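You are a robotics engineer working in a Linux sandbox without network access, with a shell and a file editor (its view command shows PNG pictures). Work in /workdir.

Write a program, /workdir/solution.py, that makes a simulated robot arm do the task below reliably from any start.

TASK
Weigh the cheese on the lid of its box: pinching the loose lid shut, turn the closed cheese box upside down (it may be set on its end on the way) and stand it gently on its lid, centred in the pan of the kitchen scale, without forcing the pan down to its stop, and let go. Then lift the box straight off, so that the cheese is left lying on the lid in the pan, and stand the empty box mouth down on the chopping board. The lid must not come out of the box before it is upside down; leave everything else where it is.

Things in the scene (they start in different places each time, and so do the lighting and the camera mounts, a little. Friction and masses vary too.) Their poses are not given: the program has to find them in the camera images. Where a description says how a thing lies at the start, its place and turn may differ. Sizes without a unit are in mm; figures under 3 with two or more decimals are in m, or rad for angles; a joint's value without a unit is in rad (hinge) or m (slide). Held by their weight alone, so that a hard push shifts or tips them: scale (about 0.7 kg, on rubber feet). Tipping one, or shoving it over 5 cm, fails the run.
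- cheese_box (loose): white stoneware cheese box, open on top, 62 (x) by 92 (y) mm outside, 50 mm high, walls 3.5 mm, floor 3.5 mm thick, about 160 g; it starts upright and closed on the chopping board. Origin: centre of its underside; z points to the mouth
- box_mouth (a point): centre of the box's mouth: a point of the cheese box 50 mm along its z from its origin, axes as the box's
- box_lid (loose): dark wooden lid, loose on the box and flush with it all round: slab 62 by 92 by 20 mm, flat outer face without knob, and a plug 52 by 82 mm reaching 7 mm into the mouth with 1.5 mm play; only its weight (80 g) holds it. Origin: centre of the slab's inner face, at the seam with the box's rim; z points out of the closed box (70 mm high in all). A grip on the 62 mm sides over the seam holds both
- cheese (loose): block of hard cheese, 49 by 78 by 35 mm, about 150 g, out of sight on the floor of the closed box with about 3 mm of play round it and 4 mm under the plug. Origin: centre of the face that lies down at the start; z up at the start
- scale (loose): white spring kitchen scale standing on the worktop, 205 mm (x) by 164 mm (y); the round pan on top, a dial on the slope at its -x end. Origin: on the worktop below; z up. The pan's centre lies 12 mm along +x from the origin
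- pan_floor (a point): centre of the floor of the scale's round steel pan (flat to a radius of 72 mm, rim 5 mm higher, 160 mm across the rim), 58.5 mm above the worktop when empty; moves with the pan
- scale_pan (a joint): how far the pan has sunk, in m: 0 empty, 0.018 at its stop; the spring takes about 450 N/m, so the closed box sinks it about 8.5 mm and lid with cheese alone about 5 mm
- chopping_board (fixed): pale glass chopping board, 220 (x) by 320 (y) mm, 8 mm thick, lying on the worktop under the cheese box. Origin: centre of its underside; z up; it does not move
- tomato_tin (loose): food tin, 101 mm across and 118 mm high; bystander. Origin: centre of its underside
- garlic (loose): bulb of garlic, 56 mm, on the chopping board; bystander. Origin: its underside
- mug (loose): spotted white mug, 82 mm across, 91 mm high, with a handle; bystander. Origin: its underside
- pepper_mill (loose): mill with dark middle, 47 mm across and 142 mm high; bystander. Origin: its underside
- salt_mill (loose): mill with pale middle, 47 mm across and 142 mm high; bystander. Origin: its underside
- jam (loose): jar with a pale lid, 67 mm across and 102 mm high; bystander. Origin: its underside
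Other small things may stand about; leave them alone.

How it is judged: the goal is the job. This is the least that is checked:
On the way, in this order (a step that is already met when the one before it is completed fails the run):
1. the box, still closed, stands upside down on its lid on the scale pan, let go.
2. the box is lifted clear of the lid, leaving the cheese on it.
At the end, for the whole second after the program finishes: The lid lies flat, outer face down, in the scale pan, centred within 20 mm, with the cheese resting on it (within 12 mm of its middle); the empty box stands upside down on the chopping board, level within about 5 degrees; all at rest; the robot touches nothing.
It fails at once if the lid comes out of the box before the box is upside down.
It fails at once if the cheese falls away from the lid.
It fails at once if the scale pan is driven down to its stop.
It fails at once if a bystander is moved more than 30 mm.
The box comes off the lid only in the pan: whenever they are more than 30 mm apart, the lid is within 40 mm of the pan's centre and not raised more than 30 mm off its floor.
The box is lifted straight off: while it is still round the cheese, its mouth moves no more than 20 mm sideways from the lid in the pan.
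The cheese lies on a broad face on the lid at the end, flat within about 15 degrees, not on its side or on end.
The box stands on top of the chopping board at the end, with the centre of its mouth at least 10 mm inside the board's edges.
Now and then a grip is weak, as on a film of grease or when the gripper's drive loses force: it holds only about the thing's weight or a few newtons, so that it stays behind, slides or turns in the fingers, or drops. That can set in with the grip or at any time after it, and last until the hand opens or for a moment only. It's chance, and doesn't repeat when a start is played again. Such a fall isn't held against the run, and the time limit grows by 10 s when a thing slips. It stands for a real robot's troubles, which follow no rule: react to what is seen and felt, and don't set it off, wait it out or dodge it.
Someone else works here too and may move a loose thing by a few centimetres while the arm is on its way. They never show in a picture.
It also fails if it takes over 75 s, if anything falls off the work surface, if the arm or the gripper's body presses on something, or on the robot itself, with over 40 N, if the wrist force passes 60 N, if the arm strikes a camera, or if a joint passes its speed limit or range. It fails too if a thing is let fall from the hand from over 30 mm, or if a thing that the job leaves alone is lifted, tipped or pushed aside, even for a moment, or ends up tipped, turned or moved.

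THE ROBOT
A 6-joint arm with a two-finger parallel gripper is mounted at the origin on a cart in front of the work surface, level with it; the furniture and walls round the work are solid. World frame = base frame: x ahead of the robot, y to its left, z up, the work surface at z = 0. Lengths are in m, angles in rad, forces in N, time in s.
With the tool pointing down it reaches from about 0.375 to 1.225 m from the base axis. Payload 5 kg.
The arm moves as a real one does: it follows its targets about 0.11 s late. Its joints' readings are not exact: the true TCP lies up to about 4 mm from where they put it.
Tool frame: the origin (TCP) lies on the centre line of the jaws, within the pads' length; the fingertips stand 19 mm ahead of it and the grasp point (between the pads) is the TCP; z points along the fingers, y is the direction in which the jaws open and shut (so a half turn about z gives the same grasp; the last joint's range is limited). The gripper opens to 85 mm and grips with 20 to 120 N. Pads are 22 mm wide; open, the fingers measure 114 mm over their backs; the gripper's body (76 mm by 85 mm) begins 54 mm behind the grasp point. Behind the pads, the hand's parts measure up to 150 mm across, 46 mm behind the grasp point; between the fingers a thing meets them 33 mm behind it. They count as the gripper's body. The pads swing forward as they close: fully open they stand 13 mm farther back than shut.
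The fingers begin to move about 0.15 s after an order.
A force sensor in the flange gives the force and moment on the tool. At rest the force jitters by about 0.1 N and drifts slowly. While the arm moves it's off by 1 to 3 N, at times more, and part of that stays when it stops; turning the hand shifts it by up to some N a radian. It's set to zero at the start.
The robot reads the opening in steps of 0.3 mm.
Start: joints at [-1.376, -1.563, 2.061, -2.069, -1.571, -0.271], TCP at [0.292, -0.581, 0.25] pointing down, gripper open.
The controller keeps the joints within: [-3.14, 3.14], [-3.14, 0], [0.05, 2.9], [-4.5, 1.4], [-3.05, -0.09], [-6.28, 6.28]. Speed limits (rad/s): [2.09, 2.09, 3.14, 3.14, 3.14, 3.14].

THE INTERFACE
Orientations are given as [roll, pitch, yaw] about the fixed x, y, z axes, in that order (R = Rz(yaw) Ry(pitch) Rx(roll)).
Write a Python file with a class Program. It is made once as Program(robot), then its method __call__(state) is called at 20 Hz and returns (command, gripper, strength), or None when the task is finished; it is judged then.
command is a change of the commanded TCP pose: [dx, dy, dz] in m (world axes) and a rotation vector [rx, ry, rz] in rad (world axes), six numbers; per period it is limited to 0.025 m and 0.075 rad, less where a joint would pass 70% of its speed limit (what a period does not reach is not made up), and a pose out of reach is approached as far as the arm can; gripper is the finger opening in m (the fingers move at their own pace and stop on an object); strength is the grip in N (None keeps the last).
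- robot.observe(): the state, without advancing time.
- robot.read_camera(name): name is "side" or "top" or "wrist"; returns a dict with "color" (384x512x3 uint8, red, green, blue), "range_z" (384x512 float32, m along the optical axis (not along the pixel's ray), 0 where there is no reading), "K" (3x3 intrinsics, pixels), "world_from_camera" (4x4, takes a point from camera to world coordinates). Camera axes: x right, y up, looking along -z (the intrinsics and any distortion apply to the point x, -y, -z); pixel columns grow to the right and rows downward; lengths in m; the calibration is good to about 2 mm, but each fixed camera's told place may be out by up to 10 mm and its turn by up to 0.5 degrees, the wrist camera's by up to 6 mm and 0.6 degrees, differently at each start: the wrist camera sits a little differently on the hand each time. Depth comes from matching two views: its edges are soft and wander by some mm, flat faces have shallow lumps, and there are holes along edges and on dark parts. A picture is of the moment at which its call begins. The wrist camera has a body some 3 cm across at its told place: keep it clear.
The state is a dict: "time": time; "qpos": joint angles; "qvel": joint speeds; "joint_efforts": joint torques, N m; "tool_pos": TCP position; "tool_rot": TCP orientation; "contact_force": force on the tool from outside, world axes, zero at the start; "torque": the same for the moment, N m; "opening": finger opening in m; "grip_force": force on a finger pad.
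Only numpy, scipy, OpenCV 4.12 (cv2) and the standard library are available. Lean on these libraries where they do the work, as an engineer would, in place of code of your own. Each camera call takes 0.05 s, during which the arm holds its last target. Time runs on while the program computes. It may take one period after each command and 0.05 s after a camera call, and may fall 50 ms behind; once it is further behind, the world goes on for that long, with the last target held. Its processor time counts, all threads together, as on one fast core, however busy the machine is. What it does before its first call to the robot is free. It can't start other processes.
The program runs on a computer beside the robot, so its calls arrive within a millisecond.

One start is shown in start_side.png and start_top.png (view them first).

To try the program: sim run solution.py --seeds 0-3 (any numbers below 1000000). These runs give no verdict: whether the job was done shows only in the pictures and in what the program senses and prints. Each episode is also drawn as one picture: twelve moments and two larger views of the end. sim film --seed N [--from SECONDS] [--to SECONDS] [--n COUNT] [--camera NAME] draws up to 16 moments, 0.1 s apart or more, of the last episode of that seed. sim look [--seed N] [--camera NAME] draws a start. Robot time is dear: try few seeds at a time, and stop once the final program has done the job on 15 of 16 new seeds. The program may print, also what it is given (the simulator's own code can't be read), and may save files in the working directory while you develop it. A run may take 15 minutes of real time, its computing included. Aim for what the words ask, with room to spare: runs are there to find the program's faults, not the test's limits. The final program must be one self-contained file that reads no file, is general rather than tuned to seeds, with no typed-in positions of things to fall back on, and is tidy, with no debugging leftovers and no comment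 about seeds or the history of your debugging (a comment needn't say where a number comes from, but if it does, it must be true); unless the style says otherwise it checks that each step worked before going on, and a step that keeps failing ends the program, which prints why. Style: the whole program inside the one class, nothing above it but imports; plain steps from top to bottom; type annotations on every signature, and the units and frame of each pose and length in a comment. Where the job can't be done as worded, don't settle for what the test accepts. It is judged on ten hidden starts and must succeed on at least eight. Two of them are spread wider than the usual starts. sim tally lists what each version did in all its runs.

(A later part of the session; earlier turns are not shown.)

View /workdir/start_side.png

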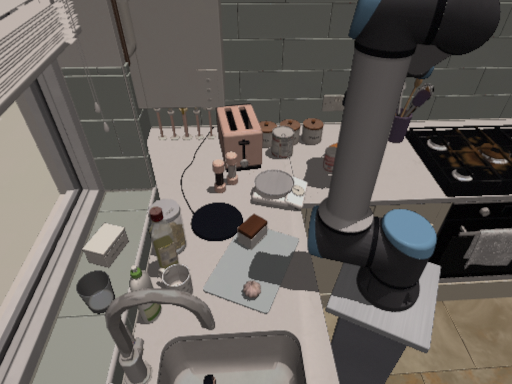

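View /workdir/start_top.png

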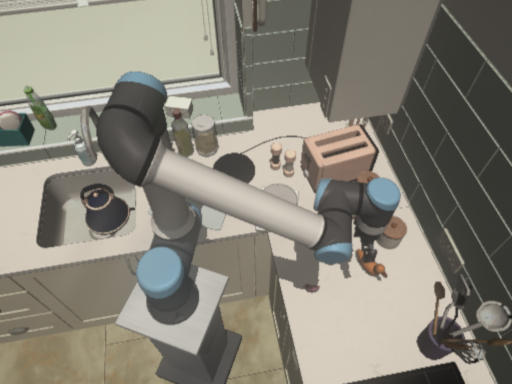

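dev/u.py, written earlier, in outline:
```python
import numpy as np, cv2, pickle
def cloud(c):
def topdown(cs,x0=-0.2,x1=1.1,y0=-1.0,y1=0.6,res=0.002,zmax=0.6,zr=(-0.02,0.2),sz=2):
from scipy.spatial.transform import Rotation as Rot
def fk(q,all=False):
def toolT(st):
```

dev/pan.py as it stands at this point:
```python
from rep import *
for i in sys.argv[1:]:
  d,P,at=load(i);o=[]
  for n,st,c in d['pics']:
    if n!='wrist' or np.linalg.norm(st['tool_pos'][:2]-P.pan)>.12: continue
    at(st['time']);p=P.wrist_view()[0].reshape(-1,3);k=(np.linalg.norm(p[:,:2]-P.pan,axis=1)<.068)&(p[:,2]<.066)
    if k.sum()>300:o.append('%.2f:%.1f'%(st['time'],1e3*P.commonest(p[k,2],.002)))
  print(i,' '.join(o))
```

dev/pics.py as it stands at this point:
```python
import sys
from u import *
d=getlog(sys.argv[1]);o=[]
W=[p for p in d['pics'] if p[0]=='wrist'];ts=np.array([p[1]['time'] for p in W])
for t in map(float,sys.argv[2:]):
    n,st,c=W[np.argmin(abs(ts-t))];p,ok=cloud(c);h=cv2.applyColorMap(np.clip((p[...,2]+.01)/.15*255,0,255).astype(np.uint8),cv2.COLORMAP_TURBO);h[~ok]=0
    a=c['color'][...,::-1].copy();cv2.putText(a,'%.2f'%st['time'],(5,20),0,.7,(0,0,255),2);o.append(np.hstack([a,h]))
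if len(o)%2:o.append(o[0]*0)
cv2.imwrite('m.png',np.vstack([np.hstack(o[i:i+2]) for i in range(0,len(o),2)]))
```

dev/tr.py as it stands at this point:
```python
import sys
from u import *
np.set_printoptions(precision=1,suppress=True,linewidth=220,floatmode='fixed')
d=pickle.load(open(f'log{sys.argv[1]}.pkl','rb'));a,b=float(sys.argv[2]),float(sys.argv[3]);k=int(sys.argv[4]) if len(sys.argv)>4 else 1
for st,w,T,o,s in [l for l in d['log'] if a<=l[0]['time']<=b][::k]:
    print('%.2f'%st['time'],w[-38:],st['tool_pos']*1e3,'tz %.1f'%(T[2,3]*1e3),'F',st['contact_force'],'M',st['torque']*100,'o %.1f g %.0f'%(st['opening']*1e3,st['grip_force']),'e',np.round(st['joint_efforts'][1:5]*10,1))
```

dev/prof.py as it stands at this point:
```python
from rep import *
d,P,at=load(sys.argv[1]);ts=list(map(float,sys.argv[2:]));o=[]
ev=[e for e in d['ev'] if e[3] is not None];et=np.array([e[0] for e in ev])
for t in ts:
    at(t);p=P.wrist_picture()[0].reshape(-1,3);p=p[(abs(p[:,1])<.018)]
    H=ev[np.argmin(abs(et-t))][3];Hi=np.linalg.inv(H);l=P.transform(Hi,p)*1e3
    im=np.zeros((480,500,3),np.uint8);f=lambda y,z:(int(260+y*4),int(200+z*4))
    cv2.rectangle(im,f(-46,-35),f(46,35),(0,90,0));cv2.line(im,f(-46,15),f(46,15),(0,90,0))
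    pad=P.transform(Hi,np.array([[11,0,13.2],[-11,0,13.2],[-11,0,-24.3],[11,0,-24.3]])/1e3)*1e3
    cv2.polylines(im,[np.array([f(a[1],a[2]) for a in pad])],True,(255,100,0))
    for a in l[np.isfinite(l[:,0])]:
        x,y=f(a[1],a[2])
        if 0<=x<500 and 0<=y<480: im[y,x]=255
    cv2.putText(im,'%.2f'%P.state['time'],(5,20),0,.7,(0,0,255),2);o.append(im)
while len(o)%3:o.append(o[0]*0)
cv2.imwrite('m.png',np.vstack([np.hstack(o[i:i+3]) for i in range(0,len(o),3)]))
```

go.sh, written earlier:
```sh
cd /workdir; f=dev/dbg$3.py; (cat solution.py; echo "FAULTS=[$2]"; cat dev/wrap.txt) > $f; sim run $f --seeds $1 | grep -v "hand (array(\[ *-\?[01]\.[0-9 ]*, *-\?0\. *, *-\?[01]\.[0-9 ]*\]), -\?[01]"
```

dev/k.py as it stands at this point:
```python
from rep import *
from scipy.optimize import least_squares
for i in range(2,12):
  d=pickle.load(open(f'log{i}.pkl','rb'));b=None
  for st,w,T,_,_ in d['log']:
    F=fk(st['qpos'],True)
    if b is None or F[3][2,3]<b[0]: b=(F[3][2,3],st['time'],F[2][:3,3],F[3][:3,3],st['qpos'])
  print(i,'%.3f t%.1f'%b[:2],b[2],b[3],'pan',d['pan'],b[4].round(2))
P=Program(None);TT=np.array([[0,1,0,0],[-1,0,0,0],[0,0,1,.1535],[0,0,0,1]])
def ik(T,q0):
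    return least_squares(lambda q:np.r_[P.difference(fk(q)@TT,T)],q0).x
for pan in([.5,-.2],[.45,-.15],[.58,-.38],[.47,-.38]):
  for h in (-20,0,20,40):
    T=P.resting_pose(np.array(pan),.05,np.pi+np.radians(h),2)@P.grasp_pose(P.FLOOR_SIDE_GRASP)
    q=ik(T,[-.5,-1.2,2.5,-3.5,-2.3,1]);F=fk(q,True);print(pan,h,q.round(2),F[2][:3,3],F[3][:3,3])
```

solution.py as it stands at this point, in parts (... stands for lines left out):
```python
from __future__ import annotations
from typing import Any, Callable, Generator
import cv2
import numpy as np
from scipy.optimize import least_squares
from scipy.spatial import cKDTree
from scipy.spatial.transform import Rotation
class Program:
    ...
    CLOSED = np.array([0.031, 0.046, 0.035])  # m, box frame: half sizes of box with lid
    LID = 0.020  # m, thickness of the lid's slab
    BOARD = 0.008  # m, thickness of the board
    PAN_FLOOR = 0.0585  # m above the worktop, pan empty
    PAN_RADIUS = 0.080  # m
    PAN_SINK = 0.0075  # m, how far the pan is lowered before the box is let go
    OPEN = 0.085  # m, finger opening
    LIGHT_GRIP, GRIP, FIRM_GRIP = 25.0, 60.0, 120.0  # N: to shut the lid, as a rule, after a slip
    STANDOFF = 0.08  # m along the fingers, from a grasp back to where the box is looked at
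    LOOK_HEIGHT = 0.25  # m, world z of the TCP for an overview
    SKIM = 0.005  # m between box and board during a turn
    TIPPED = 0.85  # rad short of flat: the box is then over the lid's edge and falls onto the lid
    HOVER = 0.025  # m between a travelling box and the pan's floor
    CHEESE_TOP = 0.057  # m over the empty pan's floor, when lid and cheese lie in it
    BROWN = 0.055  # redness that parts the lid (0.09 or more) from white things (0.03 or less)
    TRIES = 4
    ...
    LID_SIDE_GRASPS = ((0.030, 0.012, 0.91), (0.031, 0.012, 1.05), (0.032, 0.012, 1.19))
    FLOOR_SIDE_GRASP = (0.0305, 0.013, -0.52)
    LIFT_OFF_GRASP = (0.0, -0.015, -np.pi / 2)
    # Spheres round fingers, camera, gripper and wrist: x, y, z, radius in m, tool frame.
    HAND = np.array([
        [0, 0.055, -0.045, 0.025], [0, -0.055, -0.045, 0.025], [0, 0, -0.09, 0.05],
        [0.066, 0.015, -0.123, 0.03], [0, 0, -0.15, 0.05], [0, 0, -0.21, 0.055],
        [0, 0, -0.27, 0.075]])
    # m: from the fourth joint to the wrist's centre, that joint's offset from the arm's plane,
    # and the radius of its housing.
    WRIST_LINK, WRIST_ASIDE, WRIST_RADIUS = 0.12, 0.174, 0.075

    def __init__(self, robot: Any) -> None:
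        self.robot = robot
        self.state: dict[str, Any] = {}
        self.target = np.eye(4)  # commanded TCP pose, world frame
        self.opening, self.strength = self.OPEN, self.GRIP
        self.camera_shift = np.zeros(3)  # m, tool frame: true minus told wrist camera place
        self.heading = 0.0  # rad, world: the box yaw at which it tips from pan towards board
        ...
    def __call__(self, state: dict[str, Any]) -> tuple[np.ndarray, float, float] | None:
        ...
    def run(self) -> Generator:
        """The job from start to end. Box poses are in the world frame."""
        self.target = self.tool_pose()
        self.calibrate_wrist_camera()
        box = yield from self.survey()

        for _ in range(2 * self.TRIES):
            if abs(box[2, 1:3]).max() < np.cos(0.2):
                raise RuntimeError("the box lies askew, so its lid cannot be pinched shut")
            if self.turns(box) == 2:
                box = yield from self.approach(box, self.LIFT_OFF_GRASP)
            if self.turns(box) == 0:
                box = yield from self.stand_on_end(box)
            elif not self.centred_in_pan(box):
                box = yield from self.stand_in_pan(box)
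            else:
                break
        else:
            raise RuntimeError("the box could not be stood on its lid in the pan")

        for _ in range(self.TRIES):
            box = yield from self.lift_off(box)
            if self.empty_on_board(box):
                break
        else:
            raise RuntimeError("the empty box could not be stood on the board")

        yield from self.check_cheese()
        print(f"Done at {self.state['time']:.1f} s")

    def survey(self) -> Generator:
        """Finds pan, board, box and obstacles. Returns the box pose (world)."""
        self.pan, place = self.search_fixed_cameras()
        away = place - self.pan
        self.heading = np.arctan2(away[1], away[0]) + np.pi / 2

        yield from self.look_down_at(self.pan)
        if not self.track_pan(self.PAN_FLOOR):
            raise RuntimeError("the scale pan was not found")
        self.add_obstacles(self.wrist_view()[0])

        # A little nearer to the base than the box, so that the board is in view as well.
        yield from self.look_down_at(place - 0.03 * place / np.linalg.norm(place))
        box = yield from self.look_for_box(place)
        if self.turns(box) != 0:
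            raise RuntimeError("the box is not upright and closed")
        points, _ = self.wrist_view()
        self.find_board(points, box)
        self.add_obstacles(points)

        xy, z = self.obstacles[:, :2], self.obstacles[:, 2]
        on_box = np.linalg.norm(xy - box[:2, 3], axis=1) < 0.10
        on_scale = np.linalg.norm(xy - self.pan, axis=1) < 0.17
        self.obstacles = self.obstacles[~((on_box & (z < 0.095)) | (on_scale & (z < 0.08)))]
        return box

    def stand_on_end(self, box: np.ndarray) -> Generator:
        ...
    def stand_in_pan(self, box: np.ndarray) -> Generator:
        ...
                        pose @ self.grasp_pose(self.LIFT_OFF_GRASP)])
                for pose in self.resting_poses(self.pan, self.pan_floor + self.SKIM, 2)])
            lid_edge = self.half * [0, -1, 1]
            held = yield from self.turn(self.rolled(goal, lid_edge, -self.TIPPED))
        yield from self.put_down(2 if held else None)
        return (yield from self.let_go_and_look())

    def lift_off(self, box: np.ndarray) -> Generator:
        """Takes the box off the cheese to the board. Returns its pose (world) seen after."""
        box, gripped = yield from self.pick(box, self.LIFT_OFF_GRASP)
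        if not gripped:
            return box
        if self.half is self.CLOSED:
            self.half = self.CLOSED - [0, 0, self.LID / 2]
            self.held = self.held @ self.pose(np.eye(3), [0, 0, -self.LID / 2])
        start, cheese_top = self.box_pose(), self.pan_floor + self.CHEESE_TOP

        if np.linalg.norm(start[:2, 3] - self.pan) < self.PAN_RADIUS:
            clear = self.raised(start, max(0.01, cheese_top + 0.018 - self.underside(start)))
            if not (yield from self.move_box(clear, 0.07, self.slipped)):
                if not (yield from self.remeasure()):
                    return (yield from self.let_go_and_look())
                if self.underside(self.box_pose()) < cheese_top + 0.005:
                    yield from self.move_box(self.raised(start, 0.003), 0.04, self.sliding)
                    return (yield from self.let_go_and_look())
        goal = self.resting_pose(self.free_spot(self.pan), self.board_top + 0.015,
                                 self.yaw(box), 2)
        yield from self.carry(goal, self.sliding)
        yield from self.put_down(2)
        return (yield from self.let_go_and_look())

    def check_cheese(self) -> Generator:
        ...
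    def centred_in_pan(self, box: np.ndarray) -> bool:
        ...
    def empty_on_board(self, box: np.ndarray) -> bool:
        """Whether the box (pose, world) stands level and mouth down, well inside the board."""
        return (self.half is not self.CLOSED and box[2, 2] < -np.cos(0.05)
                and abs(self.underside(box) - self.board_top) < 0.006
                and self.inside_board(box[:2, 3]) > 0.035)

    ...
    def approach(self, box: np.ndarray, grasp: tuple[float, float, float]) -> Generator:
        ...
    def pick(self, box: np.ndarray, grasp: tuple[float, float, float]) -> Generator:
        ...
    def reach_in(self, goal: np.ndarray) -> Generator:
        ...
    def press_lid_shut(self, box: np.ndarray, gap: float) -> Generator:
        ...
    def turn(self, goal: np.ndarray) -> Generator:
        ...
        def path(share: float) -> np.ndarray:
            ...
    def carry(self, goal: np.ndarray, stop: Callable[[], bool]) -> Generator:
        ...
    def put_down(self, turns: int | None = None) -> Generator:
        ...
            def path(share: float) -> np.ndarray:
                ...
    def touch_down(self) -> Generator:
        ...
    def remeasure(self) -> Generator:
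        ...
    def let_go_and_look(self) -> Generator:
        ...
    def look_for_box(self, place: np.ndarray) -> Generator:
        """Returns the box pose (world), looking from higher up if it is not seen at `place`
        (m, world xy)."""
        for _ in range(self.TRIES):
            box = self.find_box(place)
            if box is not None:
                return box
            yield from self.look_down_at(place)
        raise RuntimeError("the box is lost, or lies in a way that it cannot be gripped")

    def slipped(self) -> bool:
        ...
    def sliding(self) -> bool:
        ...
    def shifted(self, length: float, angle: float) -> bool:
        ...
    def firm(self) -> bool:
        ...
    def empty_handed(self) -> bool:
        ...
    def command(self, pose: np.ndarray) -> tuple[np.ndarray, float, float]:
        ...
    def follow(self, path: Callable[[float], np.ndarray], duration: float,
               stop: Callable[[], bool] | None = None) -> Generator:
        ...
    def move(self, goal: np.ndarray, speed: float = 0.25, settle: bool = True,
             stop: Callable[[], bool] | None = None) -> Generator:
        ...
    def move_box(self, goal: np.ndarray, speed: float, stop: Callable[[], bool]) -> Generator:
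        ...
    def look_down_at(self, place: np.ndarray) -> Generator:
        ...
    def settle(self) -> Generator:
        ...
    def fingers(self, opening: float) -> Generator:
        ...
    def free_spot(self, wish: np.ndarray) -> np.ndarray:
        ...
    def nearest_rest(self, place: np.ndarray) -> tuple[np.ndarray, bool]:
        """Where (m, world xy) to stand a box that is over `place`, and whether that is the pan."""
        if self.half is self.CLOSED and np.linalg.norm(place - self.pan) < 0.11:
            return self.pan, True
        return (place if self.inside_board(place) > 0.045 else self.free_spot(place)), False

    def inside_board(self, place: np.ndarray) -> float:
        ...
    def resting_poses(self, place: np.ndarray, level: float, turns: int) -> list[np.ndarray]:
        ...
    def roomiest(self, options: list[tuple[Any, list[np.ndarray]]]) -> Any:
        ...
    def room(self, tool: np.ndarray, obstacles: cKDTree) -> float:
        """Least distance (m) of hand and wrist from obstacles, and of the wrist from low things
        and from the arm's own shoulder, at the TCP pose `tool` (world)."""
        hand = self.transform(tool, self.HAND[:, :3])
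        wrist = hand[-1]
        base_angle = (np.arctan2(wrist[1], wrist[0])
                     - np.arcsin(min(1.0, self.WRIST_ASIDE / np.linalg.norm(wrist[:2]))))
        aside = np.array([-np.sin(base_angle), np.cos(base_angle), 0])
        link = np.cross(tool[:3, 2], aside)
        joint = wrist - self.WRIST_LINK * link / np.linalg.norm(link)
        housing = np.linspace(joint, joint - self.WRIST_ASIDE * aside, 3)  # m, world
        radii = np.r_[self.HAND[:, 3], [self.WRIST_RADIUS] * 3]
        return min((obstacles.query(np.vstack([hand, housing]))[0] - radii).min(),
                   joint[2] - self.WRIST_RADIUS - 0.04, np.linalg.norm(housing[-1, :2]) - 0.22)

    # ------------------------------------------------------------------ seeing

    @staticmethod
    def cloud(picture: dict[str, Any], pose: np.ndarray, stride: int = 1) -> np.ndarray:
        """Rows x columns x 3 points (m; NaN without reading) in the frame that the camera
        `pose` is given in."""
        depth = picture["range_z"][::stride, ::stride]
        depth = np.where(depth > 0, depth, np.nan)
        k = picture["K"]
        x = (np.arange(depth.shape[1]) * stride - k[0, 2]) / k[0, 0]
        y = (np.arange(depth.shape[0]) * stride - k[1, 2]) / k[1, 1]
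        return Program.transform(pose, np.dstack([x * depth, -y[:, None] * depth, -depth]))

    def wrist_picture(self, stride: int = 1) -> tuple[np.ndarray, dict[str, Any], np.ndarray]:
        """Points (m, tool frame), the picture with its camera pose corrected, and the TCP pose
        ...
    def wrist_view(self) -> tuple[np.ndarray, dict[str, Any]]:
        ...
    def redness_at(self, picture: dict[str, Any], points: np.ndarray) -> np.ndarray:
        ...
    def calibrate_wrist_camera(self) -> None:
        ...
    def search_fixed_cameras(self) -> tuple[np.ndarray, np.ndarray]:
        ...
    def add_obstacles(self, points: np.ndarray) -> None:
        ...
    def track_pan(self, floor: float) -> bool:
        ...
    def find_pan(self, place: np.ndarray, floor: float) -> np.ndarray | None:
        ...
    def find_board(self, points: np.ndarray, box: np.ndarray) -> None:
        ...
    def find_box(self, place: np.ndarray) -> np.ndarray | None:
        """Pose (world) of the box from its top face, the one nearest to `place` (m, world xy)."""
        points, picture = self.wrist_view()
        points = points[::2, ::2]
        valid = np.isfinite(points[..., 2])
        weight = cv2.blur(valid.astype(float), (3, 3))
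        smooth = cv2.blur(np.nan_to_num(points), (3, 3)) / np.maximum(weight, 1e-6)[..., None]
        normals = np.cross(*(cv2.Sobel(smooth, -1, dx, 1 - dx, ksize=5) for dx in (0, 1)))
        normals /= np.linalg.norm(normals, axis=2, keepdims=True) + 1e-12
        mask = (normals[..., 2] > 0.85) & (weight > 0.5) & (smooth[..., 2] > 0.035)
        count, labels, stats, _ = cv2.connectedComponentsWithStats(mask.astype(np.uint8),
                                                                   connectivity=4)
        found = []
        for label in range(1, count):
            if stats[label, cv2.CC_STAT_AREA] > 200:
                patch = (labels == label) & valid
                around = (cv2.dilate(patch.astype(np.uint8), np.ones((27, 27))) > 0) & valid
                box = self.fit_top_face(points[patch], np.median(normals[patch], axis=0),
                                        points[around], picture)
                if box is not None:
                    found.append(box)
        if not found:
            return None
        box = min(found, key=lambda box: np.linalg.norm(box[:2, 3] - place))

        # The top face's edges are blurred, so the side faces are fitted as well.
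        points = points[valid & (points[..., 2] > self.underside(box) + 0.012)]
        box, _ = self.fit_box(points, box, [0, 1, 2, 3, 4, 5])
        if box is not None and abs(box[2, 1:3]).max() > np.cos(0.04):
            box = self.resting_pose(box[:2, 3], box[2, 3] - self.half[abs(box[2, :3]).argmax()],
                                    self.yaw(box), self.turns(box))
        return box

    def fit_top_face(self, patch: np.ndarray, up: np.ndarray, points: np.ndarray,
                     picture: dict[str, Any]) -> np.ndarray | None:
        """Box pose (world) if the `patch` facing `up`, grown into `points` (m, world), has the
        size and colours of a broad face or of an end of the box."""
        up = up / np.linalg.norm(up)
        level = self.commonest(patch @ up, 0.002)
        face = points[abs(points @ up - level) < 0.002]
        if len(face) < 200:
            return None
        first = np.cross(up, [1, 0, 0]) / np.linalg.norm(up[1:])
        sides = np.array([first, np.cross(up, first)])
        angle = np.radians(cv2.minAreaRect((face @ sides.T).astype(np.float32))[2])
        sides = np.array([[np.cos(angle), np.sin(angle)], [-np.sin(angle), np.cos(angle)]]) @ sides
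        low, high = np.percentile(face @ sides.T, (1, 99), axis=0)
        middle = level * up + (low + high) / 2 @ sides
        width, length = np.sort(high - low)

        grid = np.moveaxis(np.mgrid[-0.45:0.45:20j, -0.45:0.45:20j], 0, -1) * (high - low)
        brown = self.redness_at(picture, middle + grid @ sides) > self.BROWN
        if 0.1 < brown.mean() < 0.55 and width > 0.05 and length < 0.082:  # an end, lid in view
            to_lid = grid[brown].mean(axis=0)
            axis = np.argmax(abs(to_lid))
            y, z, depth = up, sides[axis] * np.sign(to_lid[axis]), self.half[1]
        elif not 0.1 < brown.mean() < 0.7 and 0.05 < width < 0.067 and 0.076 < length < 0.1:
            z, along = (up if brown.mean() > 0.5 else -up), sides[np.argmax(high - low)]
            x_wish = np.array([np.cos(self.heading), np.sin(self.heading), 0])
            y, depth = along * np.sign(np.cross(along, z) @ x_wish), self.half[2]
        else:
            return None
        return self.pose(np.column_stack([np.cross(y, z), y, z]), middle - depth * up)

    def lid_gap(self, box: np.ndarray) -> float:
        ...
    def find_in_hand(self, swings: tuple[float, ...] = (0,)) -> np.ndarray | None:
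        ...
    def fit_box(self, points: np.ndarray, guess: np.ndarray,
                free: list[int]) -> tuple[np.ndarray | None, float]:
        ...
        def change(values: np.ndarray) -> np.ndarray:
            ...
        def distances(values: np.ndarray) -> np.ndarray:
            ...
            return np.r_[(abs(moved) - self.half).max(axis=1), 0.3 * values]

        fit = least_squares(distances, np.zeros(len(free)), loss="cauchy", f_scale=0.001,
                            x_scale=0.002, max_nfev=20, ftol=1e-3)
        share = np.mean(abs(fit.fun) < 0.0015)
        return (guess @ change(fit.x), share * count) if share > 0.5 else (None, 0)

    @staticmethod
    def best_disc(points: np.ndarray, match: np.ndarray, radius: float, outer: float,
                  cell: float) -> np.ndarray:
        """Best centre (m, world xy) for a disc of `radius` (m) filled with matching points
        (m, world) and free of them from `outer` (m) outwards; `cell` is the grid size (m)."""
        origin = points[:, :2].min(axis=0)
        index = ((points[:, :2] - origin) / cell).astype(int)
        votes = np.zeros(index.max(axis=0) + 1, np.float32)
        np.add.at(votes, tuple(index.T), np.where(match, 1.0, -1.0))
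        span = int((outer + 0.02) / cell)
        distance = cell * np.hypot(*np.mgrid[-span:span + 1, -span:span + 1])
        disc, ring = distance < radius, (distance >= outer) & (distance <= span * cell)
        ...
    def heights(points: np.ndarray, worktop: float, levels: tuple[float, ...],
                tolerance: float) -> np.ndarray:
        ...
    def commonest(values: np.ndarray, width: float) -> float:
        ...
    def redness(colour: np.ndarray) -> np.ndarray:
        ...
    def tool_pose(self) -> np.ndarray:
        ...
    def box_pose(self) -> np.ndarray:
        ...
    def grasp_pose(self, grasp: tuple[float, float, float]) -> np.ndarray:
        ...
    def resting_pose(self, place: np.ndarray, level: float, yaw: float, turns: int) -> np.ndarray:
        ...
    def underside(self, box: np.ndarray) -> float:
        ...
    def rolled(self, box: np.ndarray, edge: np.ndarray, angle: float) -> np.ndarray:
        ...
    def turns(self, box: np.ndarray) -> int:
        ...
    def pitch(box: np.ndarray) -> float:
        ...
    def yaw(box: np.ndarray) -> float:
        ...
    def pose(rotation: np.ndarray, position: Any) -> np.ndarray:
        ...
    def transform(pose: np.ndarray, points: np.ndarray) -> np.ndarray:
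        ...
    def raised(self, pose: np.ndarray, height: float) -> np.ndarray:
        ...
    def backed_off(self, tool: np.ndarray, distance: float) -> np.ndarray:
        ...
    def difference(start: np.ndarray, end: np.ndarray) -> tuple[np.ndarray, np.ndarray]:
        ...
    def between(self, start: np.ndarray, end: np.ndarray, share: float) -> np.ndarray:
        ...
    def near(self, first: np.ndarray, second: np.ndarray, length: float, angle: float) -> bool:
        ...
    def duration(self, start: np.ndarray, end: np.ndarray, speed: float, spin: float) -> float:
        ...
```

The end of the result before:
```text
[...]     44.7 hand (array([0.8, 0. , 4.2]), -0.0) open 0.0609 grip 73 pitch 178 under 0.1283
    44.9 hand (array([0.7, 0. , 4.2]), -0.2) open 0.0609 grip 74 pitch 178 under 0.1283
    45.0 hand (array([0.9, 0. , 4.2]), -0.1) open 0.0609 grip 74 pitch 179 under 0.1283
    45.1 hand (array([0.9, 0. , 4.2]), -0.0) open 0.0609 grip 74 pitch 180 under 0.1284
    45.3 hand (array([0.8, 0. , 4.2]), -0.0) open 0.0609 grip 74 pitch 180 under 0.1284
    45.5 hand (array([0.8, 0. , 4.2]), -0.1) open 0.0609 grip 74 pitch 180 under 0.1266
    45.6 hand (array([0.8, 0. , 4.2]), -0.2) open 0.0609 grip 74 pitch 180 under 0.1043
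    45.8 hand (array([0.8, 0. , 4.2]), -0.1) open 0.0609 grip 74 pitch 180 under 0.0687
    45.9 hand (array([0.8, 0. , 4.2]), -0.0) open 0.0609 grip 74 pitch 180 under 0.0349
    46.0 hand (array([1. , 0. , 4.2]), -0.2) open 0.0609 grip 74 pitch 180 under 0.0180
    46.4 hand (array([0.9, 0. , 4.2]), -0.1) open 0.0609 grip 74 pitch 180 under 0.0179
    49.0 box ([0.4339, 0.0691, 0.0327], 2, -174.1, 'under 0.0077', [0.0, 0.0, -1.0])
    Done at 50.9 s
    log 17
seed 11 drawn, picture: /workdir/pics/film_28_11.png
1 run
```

```bash
cd /workdir/dev; python3 - <<'E'
from u import *
d=pickle.load(open('log17.pkl','rb'));L=d['log']
for a,b in zip(L,L[1:]):
    if np.linalg.norm(a[0]['contact_force']-b[0]['contact_force'])>6: print(round(b[0]['time'],2),b[1],b[0]['contact_force'].round(1),b[0]['opening'])
E
python3 pan.py 16 17; python3 pics.py 17 33.6 50.9; python3 tr.py 17 10.6 11.8 2
```

View /workdir/dev/m.png

```text
6.25 stand_on_end/pick/fingers [ 0.3 -3.3  6.7] 0.061472
6.55 stand_on_end/move_box/move/follow [-0.9 -3.  -6.7] 0.061472
7.15 stand_on_end/put_down/touch_down [-4.2 -1.3 28. ] 0.060656
7.25 stand_on_end/let_go_and_look/fingers [ 0.8 -0.8 12.7] 0.060656
7.3 stand_on_end/let_go_and_look/fingers [ 0.5 -3.3  4.4] 0.060656
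10.45 stand_on_end/pick/fingers [-1.  -2.4  7.2] 0.061472
15.2 stand_on_end/pick/fingers [-0.9 -2.7  7.1] 0.061472
15.5 stand_on_end/move_box/move/follow [-0.9 -3.2 -6.5] 0.0612
19.15 stand_on_end/put_down/touch_down [-3.   7.   5.5] 0.0612
24.45 stand_in_pan/pick/fingers [ 0.7 -3.1  7.2] 0.0612
24.75 stand_in_pan/carry/move_box/move/follow [-1.6 -3.4 -8.6] 0.0612
37.3 lift_off/pick/fingers [-0.2 -0.1  6.4] 0.0612
42.7 lift_off/pick/fingers [-0.2 -0.   7.2] 0.0612
47.45 lift_off/put_down/touch_down [-3.3  0.7  8.8] 0.060927999999999996
47.55 lift_off/let_go_and_look/fingers [-1.3  0.4  0.2] 0.060927999999999996
16 1.95:58.2 2.00:58.1 17.45:58.7 17.60:58.7 17.75:58.8 18.00:58.9 18.10:58.9 18.25:58.9 18.40:58.6 18.55:58.4 19.10:54.1 19.20:52.8 19.35:51.8 19.50:50.6 19.65:50.1 19.80:49.9 19.95:49.1 20.10:48.9 20.25:48.9 20.65:48.9 22.10:49.0 23.30:50.6 23.35:50.6 24.75:50.3 25.25:50.2 25.35:50.3 25.50:53.7 25.65:57.1 25.80:58.3 25.95:58.7 26.20:58.9 26.30:58.9 26.45:58.8 26.60:58.7 26.75:58.3 26.90:58.1 27.05:57.9 27.20:57.7 27.35:57.8 27.70:57.9 27.80:57.8 27.95:57.8 28.10:55.7 28.25:54.8 28.40:54.6 28.55:54.1 28.70:53.6 28.85:52.9 29.00:52.3 29.15:51.8 29.30:51.3 29.45:51.0 29.60:50.5 29.75:50.1 30.00:49.6 31.50:48.5 33.05:49.5 33.10:49.5 34.55:49.3 35.05:49.2 35.15:49.3 35.30:50.5 35.45:52.2 35.60:52.7 35.75:52.8 35.90:52.9 36.05:52.9 36.20:52.9 36.35:52.8 36.50:52.6 36.65:52.5 40.30:53.3
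17 1.75:58.5 1.80:58.4 26.30:58.9 26.45:59.0 26.60:59.1 26.75:59.2 26.95:59.2 27.05:59.2 27.20:59.2 27.35:59.0 27.50:58.9 27.65:59.2 27.80:58.9 27.95:58.9 28.10:58.8 28.45:58.7 28.55:58.7 28.70:58.7 28.85:55.0 29.00:54.1 29.15:53.8 29.30:53.4 29.45:53.6 29.60:53.2 29.75:51.7 29.90:51.0 30.05:51.1 30.20:50.1 30.35:48.4 30.50:48.6 30.75:48.7 30.85:48.5 31.00:50.2 31.15:50.0 31.30:48.9 31.45:48.5 31.85:48.6 31.95:48.5 32.10:50.1 33.65:48.2 35.40:50.0 35.45:50.1 36.90:50.2 37.40:50.1 37.50:50.1 37.65:51.2 37.80:52.7 37.95:53.1 40.15:49.8 40.90:50.1 42.30:50.3 42.80:50.2 42.90:50.2 43.05:51.1 43.20:52.6 43.35:53.1 43.50:53.2 43.65:53.1 43.80:53.0 43.95:53.1 44.10:53.0 44.25:52.8 44.40:52.6 44.55:52.6 50.90:52.6
10.65 stand_on_end/move_box/move/follow [433.6   5.9  56.5] tz 59.6 F [ 0.0 -3.3  1.1] M [-74.4 -22.0 -26.2] o 61.5 g 65 e [-287.3 -259.6  -24.4    2.6]
10.80 stand_on_end/put_down/remeasure/settle [433.3   6.1  57.8] tz 59.6 F [-1.1 -3.0 -3.0] M [-129.2   -9.2   -6.5] o 62.0 g 6 e [-272.0 -275.2  -28.9    7.3]
10.90 stand_on_end/put_down/remeasure/settle [433.4   6.0  59.2] tz 59.6 F [-1.3 -2.9 -3.5] M [-130.9    1.4    3.4] o 62.0 g 6 e [-264.2 -276.3  -29.6    8.9]
11.00 stand_on_end/put_down/touch_down [433.4   6.0  59.5] tz 59.3 F [-0.7 -3.4 -2.9] M [-131.8   -7.7   -2.8] o 62.0 g 6 e [-279.9 -278.0  -27.0    8.2]
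11.15 stand_on_end/put_down/touch_down [433.4   6.0  59.4] tz 58.7 F [-1.2 -3.2 -2.2] M [-117.6    2.2    1.5] o 62.0 g 6 e [-273.3 -274.2  -28.3    7.9]
11.25 stand_on_end/put_down/touch_down [433.4   6.0  59.0] tz 58.1 F [-0.9 -3.8 -2.2] M [-118.3   -1.9   -0.6] o 62.0 g 6 e [-280.0 -274.9  -27.5    7.7]
11.35 stand_on_end/put_down/touch_down [433.4   6.0  58.4] tz 57.5 F [-0.6 -3.1 -1.9] M [-118.7   -2.6   -1.9] o 62.0 g 6 e [-282.2 -274.3  -27.3    7.6]
11.45 stand_on_end/put_down/touch_down [433.4   6.0  57.8] tz 56.9 F [-0.6 -3.5 -2.0] M [-118.5   -3.7   -2.8] o 62.0 g 6 e [-283.0 -273.7  -27.2    7.5]
11.55 stand_on_end/put_down/touch_down [433.4   6.0  57.2] tz 56.3 F [-0.8 -3.4 -2.0] M [-118.3   -3.8   -2.7] o 62.0 g 6 e [-283.7 -272.9  -27.2    7.4]
11.65 stand_on_end/put_down/touch_down [433.4   6.0  56.6] tz 55.7 F [-0.4 -3.6 -1.8] M [-118.2   -3.5   -2.9] o 62.0 g 6 e [-284.3 -272.2  -27.3    7.4]
11.75 stand_on_end/put_down/touch_down [433.4   6.0  56.0] tz 55.1 F [-0.2 -3.7 -2.0] M [-117.9   -5.0   -3.2] o 62.0 g 6 e [-285.1 -271.4  -27.1    7.4]
```

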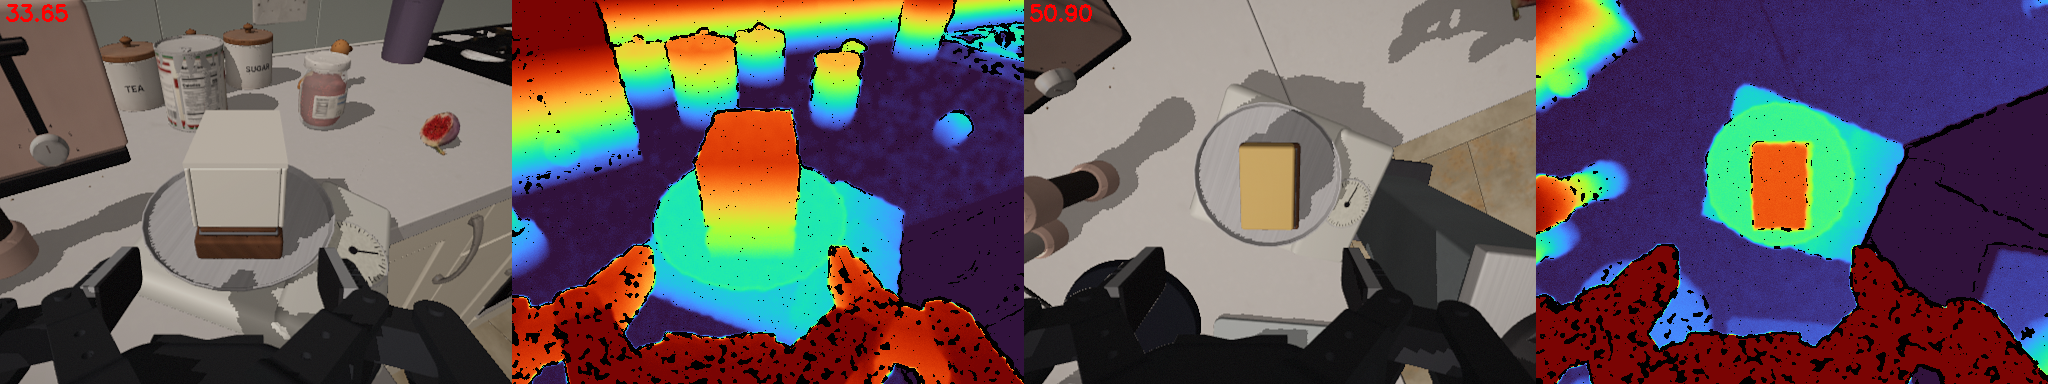

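```bash
cd /workdir/dev; python3 - <<'E'
from u import *
for i,t,p in((7,17.5,(.4872,-.1889)),(11,17.5,(.5246,-.2541)),(12,24.9,(.5233,-.2624)),(4,1.1,(.505,-.2))):
    L=pickle.load(open(f'log{i}.pkl','rb'))['log'];l=min(L,key=lambda l:abs(l[0]['time']-t));x=l[0]['tool_pos']
    print(i,l[1],x.round(3),'xy %.3f 3d %.3f'%(np.linalg.norm(x[:2]-p),np.linalg.norm(x-[*p,0])))
E
cd ..; python3 - <<'E'
s=open('solution.py').read()
def rep(a,b):
    global s
    assert a in s,a
    s=s.replace(a,b)
rep('''                box = yield from self.stand_in_pan(box)
''','''                box = yield from self.stand_in_pan(box)
            elif not self.level(box):
                box = yield from self.seat_on_lid(box)
''')
rep('''    def lift_off(''','''    def seat_on_lid(self, box: np.ndarray) -> Generator:
        """Draws a box whose rim rides on the lid's plug towards its raised end, so that it
        drops into place. Returns the box pose (world) seen after."""
        box, gripped = yield from self.pick(box, self.LIFT_OFF_GRASP)
        if not gripped:
            return box
        uphill = box[:2, 2] / np.linalg.norm(box[:2, 2])
        drawn = self.pose(np.eye(3), [*(0.007 * uphill), 0.002]) @ box
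        yield from self.move_box(drawn, 0.015, self.sliding)
        yield from self.settle()
        return (yield from self.let_go_and_look())

    def lift_off(''')
rep('''        for _ in range(self.TRIES):
            box = yield from self.lift_off(box)''','''        for _ in range(self.TRIES):
            if self.turns(box) != 2:
                raise RuntimeError("the box has fallen over")
            box = yield from self.lift_off(box)''')
rep('''        return (self.half is not self.CLOSED and box[2, 2] < -np.cos(0.05)
''','''        return (self.half is not self.CLOSED and self.turns(box) == 2 and self.level(box)
''')
rep("self.inside_board(box[:2, 3]) > 0.035","self.inside_board(box[:2, 3]) > 0.048")
rep("self.inside_board(place) > 0.045","self.inside_board(place) > 0.055")
rep("if abs(box[2, 1:3]).max() < np.cos(0.2):","if not self.level(box, 0.2):")
rep("if box is not None and abs(box[2, 1:3]).max() > np.cos(0.04):","if box is not None and self.level(box):")
rep('''    @staticmethod
    def pitch(''','''    @staticmethod
    def level(box: np.ndarray, tolerance: float = 0.04) -> bool:
        """Whether the box (pose, world) has an end or a broad face level to `tolerance` (rad)."""
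        return abs(box[2, 1:3]).max() > np.cos(tolerance)

    @staticmethod
    def pitch(''')
rep("and 0.05 < width < 0.067","and 0.053 < width < 0.067")
rep("box[:2, 3], axis=1) < 0.10\n","box[:2, 3], axis=1) < 0.09\n")
rep('''                   joint[2] - self.WRIST_RADIUS - 0.04, np.linalg.norm(housing[-1, :2]) - 0.22)''','''                   joint[2] - self.WRIST_RADIUS - 0.04,
                   np.linalg.norm(housing[-1] - self.SHOULDER) - 0.2)''')
rep("0.12, 0.174, 0.075\n","0.12, 0.174, 0.075\n    SHOULDER = np.array([0, 0, 0.181])  # m, world\n")
open('solution.py','w').write(s)
E
sh dev/go.sh 11-11 "('stand_in_pan/put_down/follow',0.3,99,0.0620)"
```

```text
7 stand_in_pan/carry/move_box/move/follow [ 0.464 -0.067  0.159] xy 0.124 3d 0.202
11 stand_in_pan/carry/move_box/move/follow [ 0.492 -0.125  0.158] xy 0.133 3d 0.207
12 stand_in_pan/carry/move_box/move/follow [ 0.491 -0.122  0.159] xy 0.144 3d 0.215
4 survey/look_down_at/move/follow [ 0.423 -0.365  0.25 ] xy 0.184 3d 0.311
seed 11: ran (22.81 s)
  peaks (forces smoothed over 0.04 s; joint_speed as a share of its limit): {'wrist_N': 60.12, 'joint_speed': 0.51}
  printed:
    1.8 pan [ 0.4513 -0.2327]
    3.2 box ([0.4288, 0.0374, 0.0421], 0, -176.0, 'under 0.0071', [0.0, 0.0, 1.0])
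    4.4 box ([0.4312, 0.0369, 0.0444], 0, -174.6, 'under 0.0094', [0.0, 0.0, 1.0])
    11.8 box ([0.4331, 0.0711, 0.0533], 1, -174.2, 'under 0.0073', [-0.0, 1.0, 0.0])
    13.8 box ([0.434, 0.072, 0.0548], 1, -173.6, 'under 0.0088', [0.0, 1.0, 0.0])
    13.8 gap -0.2
    18.1 pan [ 0.4525 -0.2332]
    20.4 FAULT ('stand_in_pan/put_down/follow', 0.3, 99, 0.062)
    21.1 hand (array([-1.3,  0. ,  0.7]), -2.1) open 0.0620 grip 6 pitch 165 under 0.0486
    21.2 hand (array([-1.1,  0. ,  0.5]), -2.1) open 0.0620 grip 5 pitch 171 under 0.0482
    21.4 hand (array([-1.2,  0. ,  0.5]), -2.3) open 0.0620 grip 11 pitch 175 under 0.0474
    21.6 hand (array([ 0.9,  0. , -1.5]), 2.1) open 0.0620 grip 19 pitch -178 under 0.0509
    21.7 hand (array([ 2.4,  0. , -2.8]), 4.2) open 0.0620 grip 28 pitch -176 under 0.0504
    21.9 hand (array([ 2.7,  0. , -3.1]), 4.6) open 0.0620 grip 29 pitch -175 under 0.0504
    Stopped at 22.6 s: the hand ran into something
    log 18
seed 11 drawn, picture: /workdir/pics/film_29_11.png
1 run
```

```bash
cd /workdir/dev; python3 tr.py 18 20.9 22.7; python3 pan.py 18; python3 prof.py 18 20.5 21.0 21.4 21.7 21.9 22.5; cp m.png m2.png;  python3 pics.py 18 21.4 22.5
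```

View /workdir/dev/m2.png

View /workdir/dev/m.png

```text
20.90 stand_in_pan/put_down/follow [ 451.2 -220.6  105.6] tz 97.2 F [-3.3  1.7  0.3] M [102.0  23.8  -9.8] o 62.0 g 6 e [  58.7 -219.2 -102.4  -41.1]
20.95 stand_in_pan/put_down/follow [ 451.5 -218.9  103.5] tz 92.0 F [-1.9  2.9  0.4] M [109.3  10.5   0.8] o 62.0 g 6 e [-113.5 -200.4  -63.6  -19.8]
21.05 stand_in_pan/put_down/follow [ 450.7 -215.0   98.1] tz 89.2 F [-2.9  3.7  0.8] M [126.4  23.5  -7.8] o 62.0 g 6 e [  29.7 -194.6  -96.3  -38.6]
21.10 stand_in_pan/put_down/follow [ 451.0 -213.6   95.8] tz 84.2 F [-1.5  4.1 -1.1] M [143.9  15.0   2.6] o 62.0 g 6 e [-215.8 -171.7  -55.8  -16.4]
21.20 stand_in_pan/put_down/follow [ 450.4 -210.6   90.5] tz 81.9 F [-0.6  4.5  1.1] M [129.6  15.1  -4.6] o 62.0 g 5 e [   8.9 -150.5  -95.4  -38.9]
21.25 stand_in_pan/put_down/follow [ 450.6 -209.5   88.3] tz 77.7 F [-0.6  5.5 -0.2] M [146.0  12.5   1.2] o 62.0 g 5 e [-344.7 -127.5  -45.1  -11.2]
21.35 stand_in_pan/put_down/follow [ 450.1 -207.3   83.4] tz 75.9 F [-1.8  4.3  1.8] M [104.4  21.5  -4.2] o 62.0 g 7 e [-117.0 -107.0  -81.4  -29.5]
21.40 stand_in_pan/put_down/follow [ 450.2 -206.5   81.6] tz 73.2 F [-4.6  4.8 10.9] M [-104.4   78.6  -71.4] o 62.0 g 11 e [-422.3  -74.3  -19.8   17.0]
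21.50 stand_in_pan/put_down/follow [ 449.6 -205.2   78.0] tz 72.3 F [-8.5  5.5 20.0] M [-323.7  132.5 -174.3] o 62.0 g 15 e [-263.7  -68.4  -29.7   28.1]
21.55 stand_in_pan/put_down/follow [ 449.5 -204.7   76.9] tz 71.5 F [-9.9 11.8 28.9] M [-450.3  128.0 -195.8] o 62.0 g 19 e [-457.5  -50.6   19.0   56.3]
21.65 stand_in_pan/put_down/follow [ 449.1 -203.9   74.8] tz 71.5 F [-11.3  17.5  37.5] M [-606.0  116.4 -218.8] o 62.0 g 26 e [-422.2  -40.2   30.8   65.6]
21.70 stand_in_pan/put_down/remeasure/settle [ 449.0 -203.7   74.2] tz 71.5 F [-11.7  18.7  39.2] M [-631.0  111.3 -220.3] o 62.0 g 28 e [-473.8  -34.7   43.1   71.8]
21.80 stand_in_pan/put_down/remeasure/settle [ 448.9 -203.4   73.7] tz 71.5 F [-10.8  19.0  41.8] M [-679.7  100.3 -213.1] o 62.0 g 29 e [-392.3  -31.8   37.6   68.9]
21.85 stand_in_pan/put_down/remeasure/settle [ 448.9 -203.4   73.7] tz 71.5 F [-10.9  18.8  41.6] M [-677.8   99.4 -211.9] o 62.0 g 29 e [-361.2  -31.7   33.5   66.8]
21.90 stand_in_pan/put_down/remeasure/settle [ 448.9 -203.4   73.7] tz 71.5 F [-10.8  18.8  40.9] M [-666.9   99.7 -211.3] o 62.0 g 29 e [-349.2  -32.9   30.7   65.1]
21.95 d_in_pan/put_down/move_box/move/follow [ 448.9 -203.4   73.7] tz 72.1 F [-10.6  18.6  40.5] M [-658.5   99.6 -211.2] o 62.0 g 29 e [-345.2  -33.6   29.3   63.9]
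22.05 d_in_pan/put_down/move_box/move/follow [ 448.9 -203.4   73.8] tz 75.0 F [-10.7  18.3  38.7] M [-633.6  100.1 -208.0] o 62.0 g 29 e [-374.6  -31.9   29.4   61.9]
22.15 d_in_pan/put_down/move_box/move/follow [ 448.9 -203.2   74.1] tz 75.7 F [-9.0 10.5 28.3] M [-477.5  101.6 -186.4] o 62.0 g 25 e [-501.6  -23.1   19.7   49.3]
22.20 stand_in_pan/put_down/follow [ 448.9 -202.7   74.8] tz 75.4 F [-6.1  4.7 15.9] M [-241.5   75.2 -107.3] o 62.0 g 19 e [-455.9  -19.1  -15.7   26.3]
22.30 stand_in_pan/put_down/follow [ 449.1 -201.9   76.3] tz 74.8 F [-3.0  5.2  7.7] M [-78.3  32.3 -19.7] o 62.0 g 17 e [-462.9  -11.7  -23.4   10.1]
22.35 stand_in_pan/put_down/follow [ 449.2 -201.9   76.5] tz 72.9 F [-2.3  4.8  8.7] M [-96.0  29.5 -15.0] o 62.0 g 17 e [-526.8   -6.9  -13.3   16.4]
22.45 stand_in_pan/put_down/follow [ 449.2 -202.0   76.1] tz 71.8 F [-3.0  7.2 12.7] M [-164.3   43.5  -38.5] o 62.0 g 19 e [-645.3   -7.5   14.3   36.8]
22.50 stand_in_pan/put_down/follow [ 449.2 -202.3   75.3] tz 70.3 F [-4.8 12.1 23.1] M [-332.1   57.1  -82.0] o 62.0 g 22 e [-469.4  -22.9    6.6   35.9]
22.60 stand_in_pan/put_down/follow [ 449.2 -202.9   74.3] tz 70.0 F [-8.5 19.6 36.5] M [-521.4   78.6 -138.0] o 62.0 g 26 e [-397.2  -36.8   33.0   58.1]
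22.65 stand_in_pan/put_down/follow [ 449.2 -203.1   73.6] tz 70.0 F [-10.0  23.4  45.4] M [-640.2  110.1 -174.8] o 62.0 g 29 e [-240.4  -55.6   20.6   52.3]
18 1.75:58.5 1.80:58.4 17.50:58.9 17.65:59.0 17.80:59.0 17.95:59.1 18.15:59.1 18.25:59.1 18.40:59.1 18.55:59.0 18.70:58.9 18.85:59.2 19.00:59.1 19.15:58.9 19.30:58.7 19.65:58.7 19.75:58.7 19.90:58.8 20.05:55.4 20.20:54.5 20.35:54.2 20.50:53.7 20.65:53.6 20.80:52.7 20.95:51.6 21.10:50.5 21.25:50.1 21.40:48.0 21.55:43.3 21.70:43.8 21.95:43.9 22.05:43.9 22.20:44.3 22.35:41.3 22.50:40.4
```

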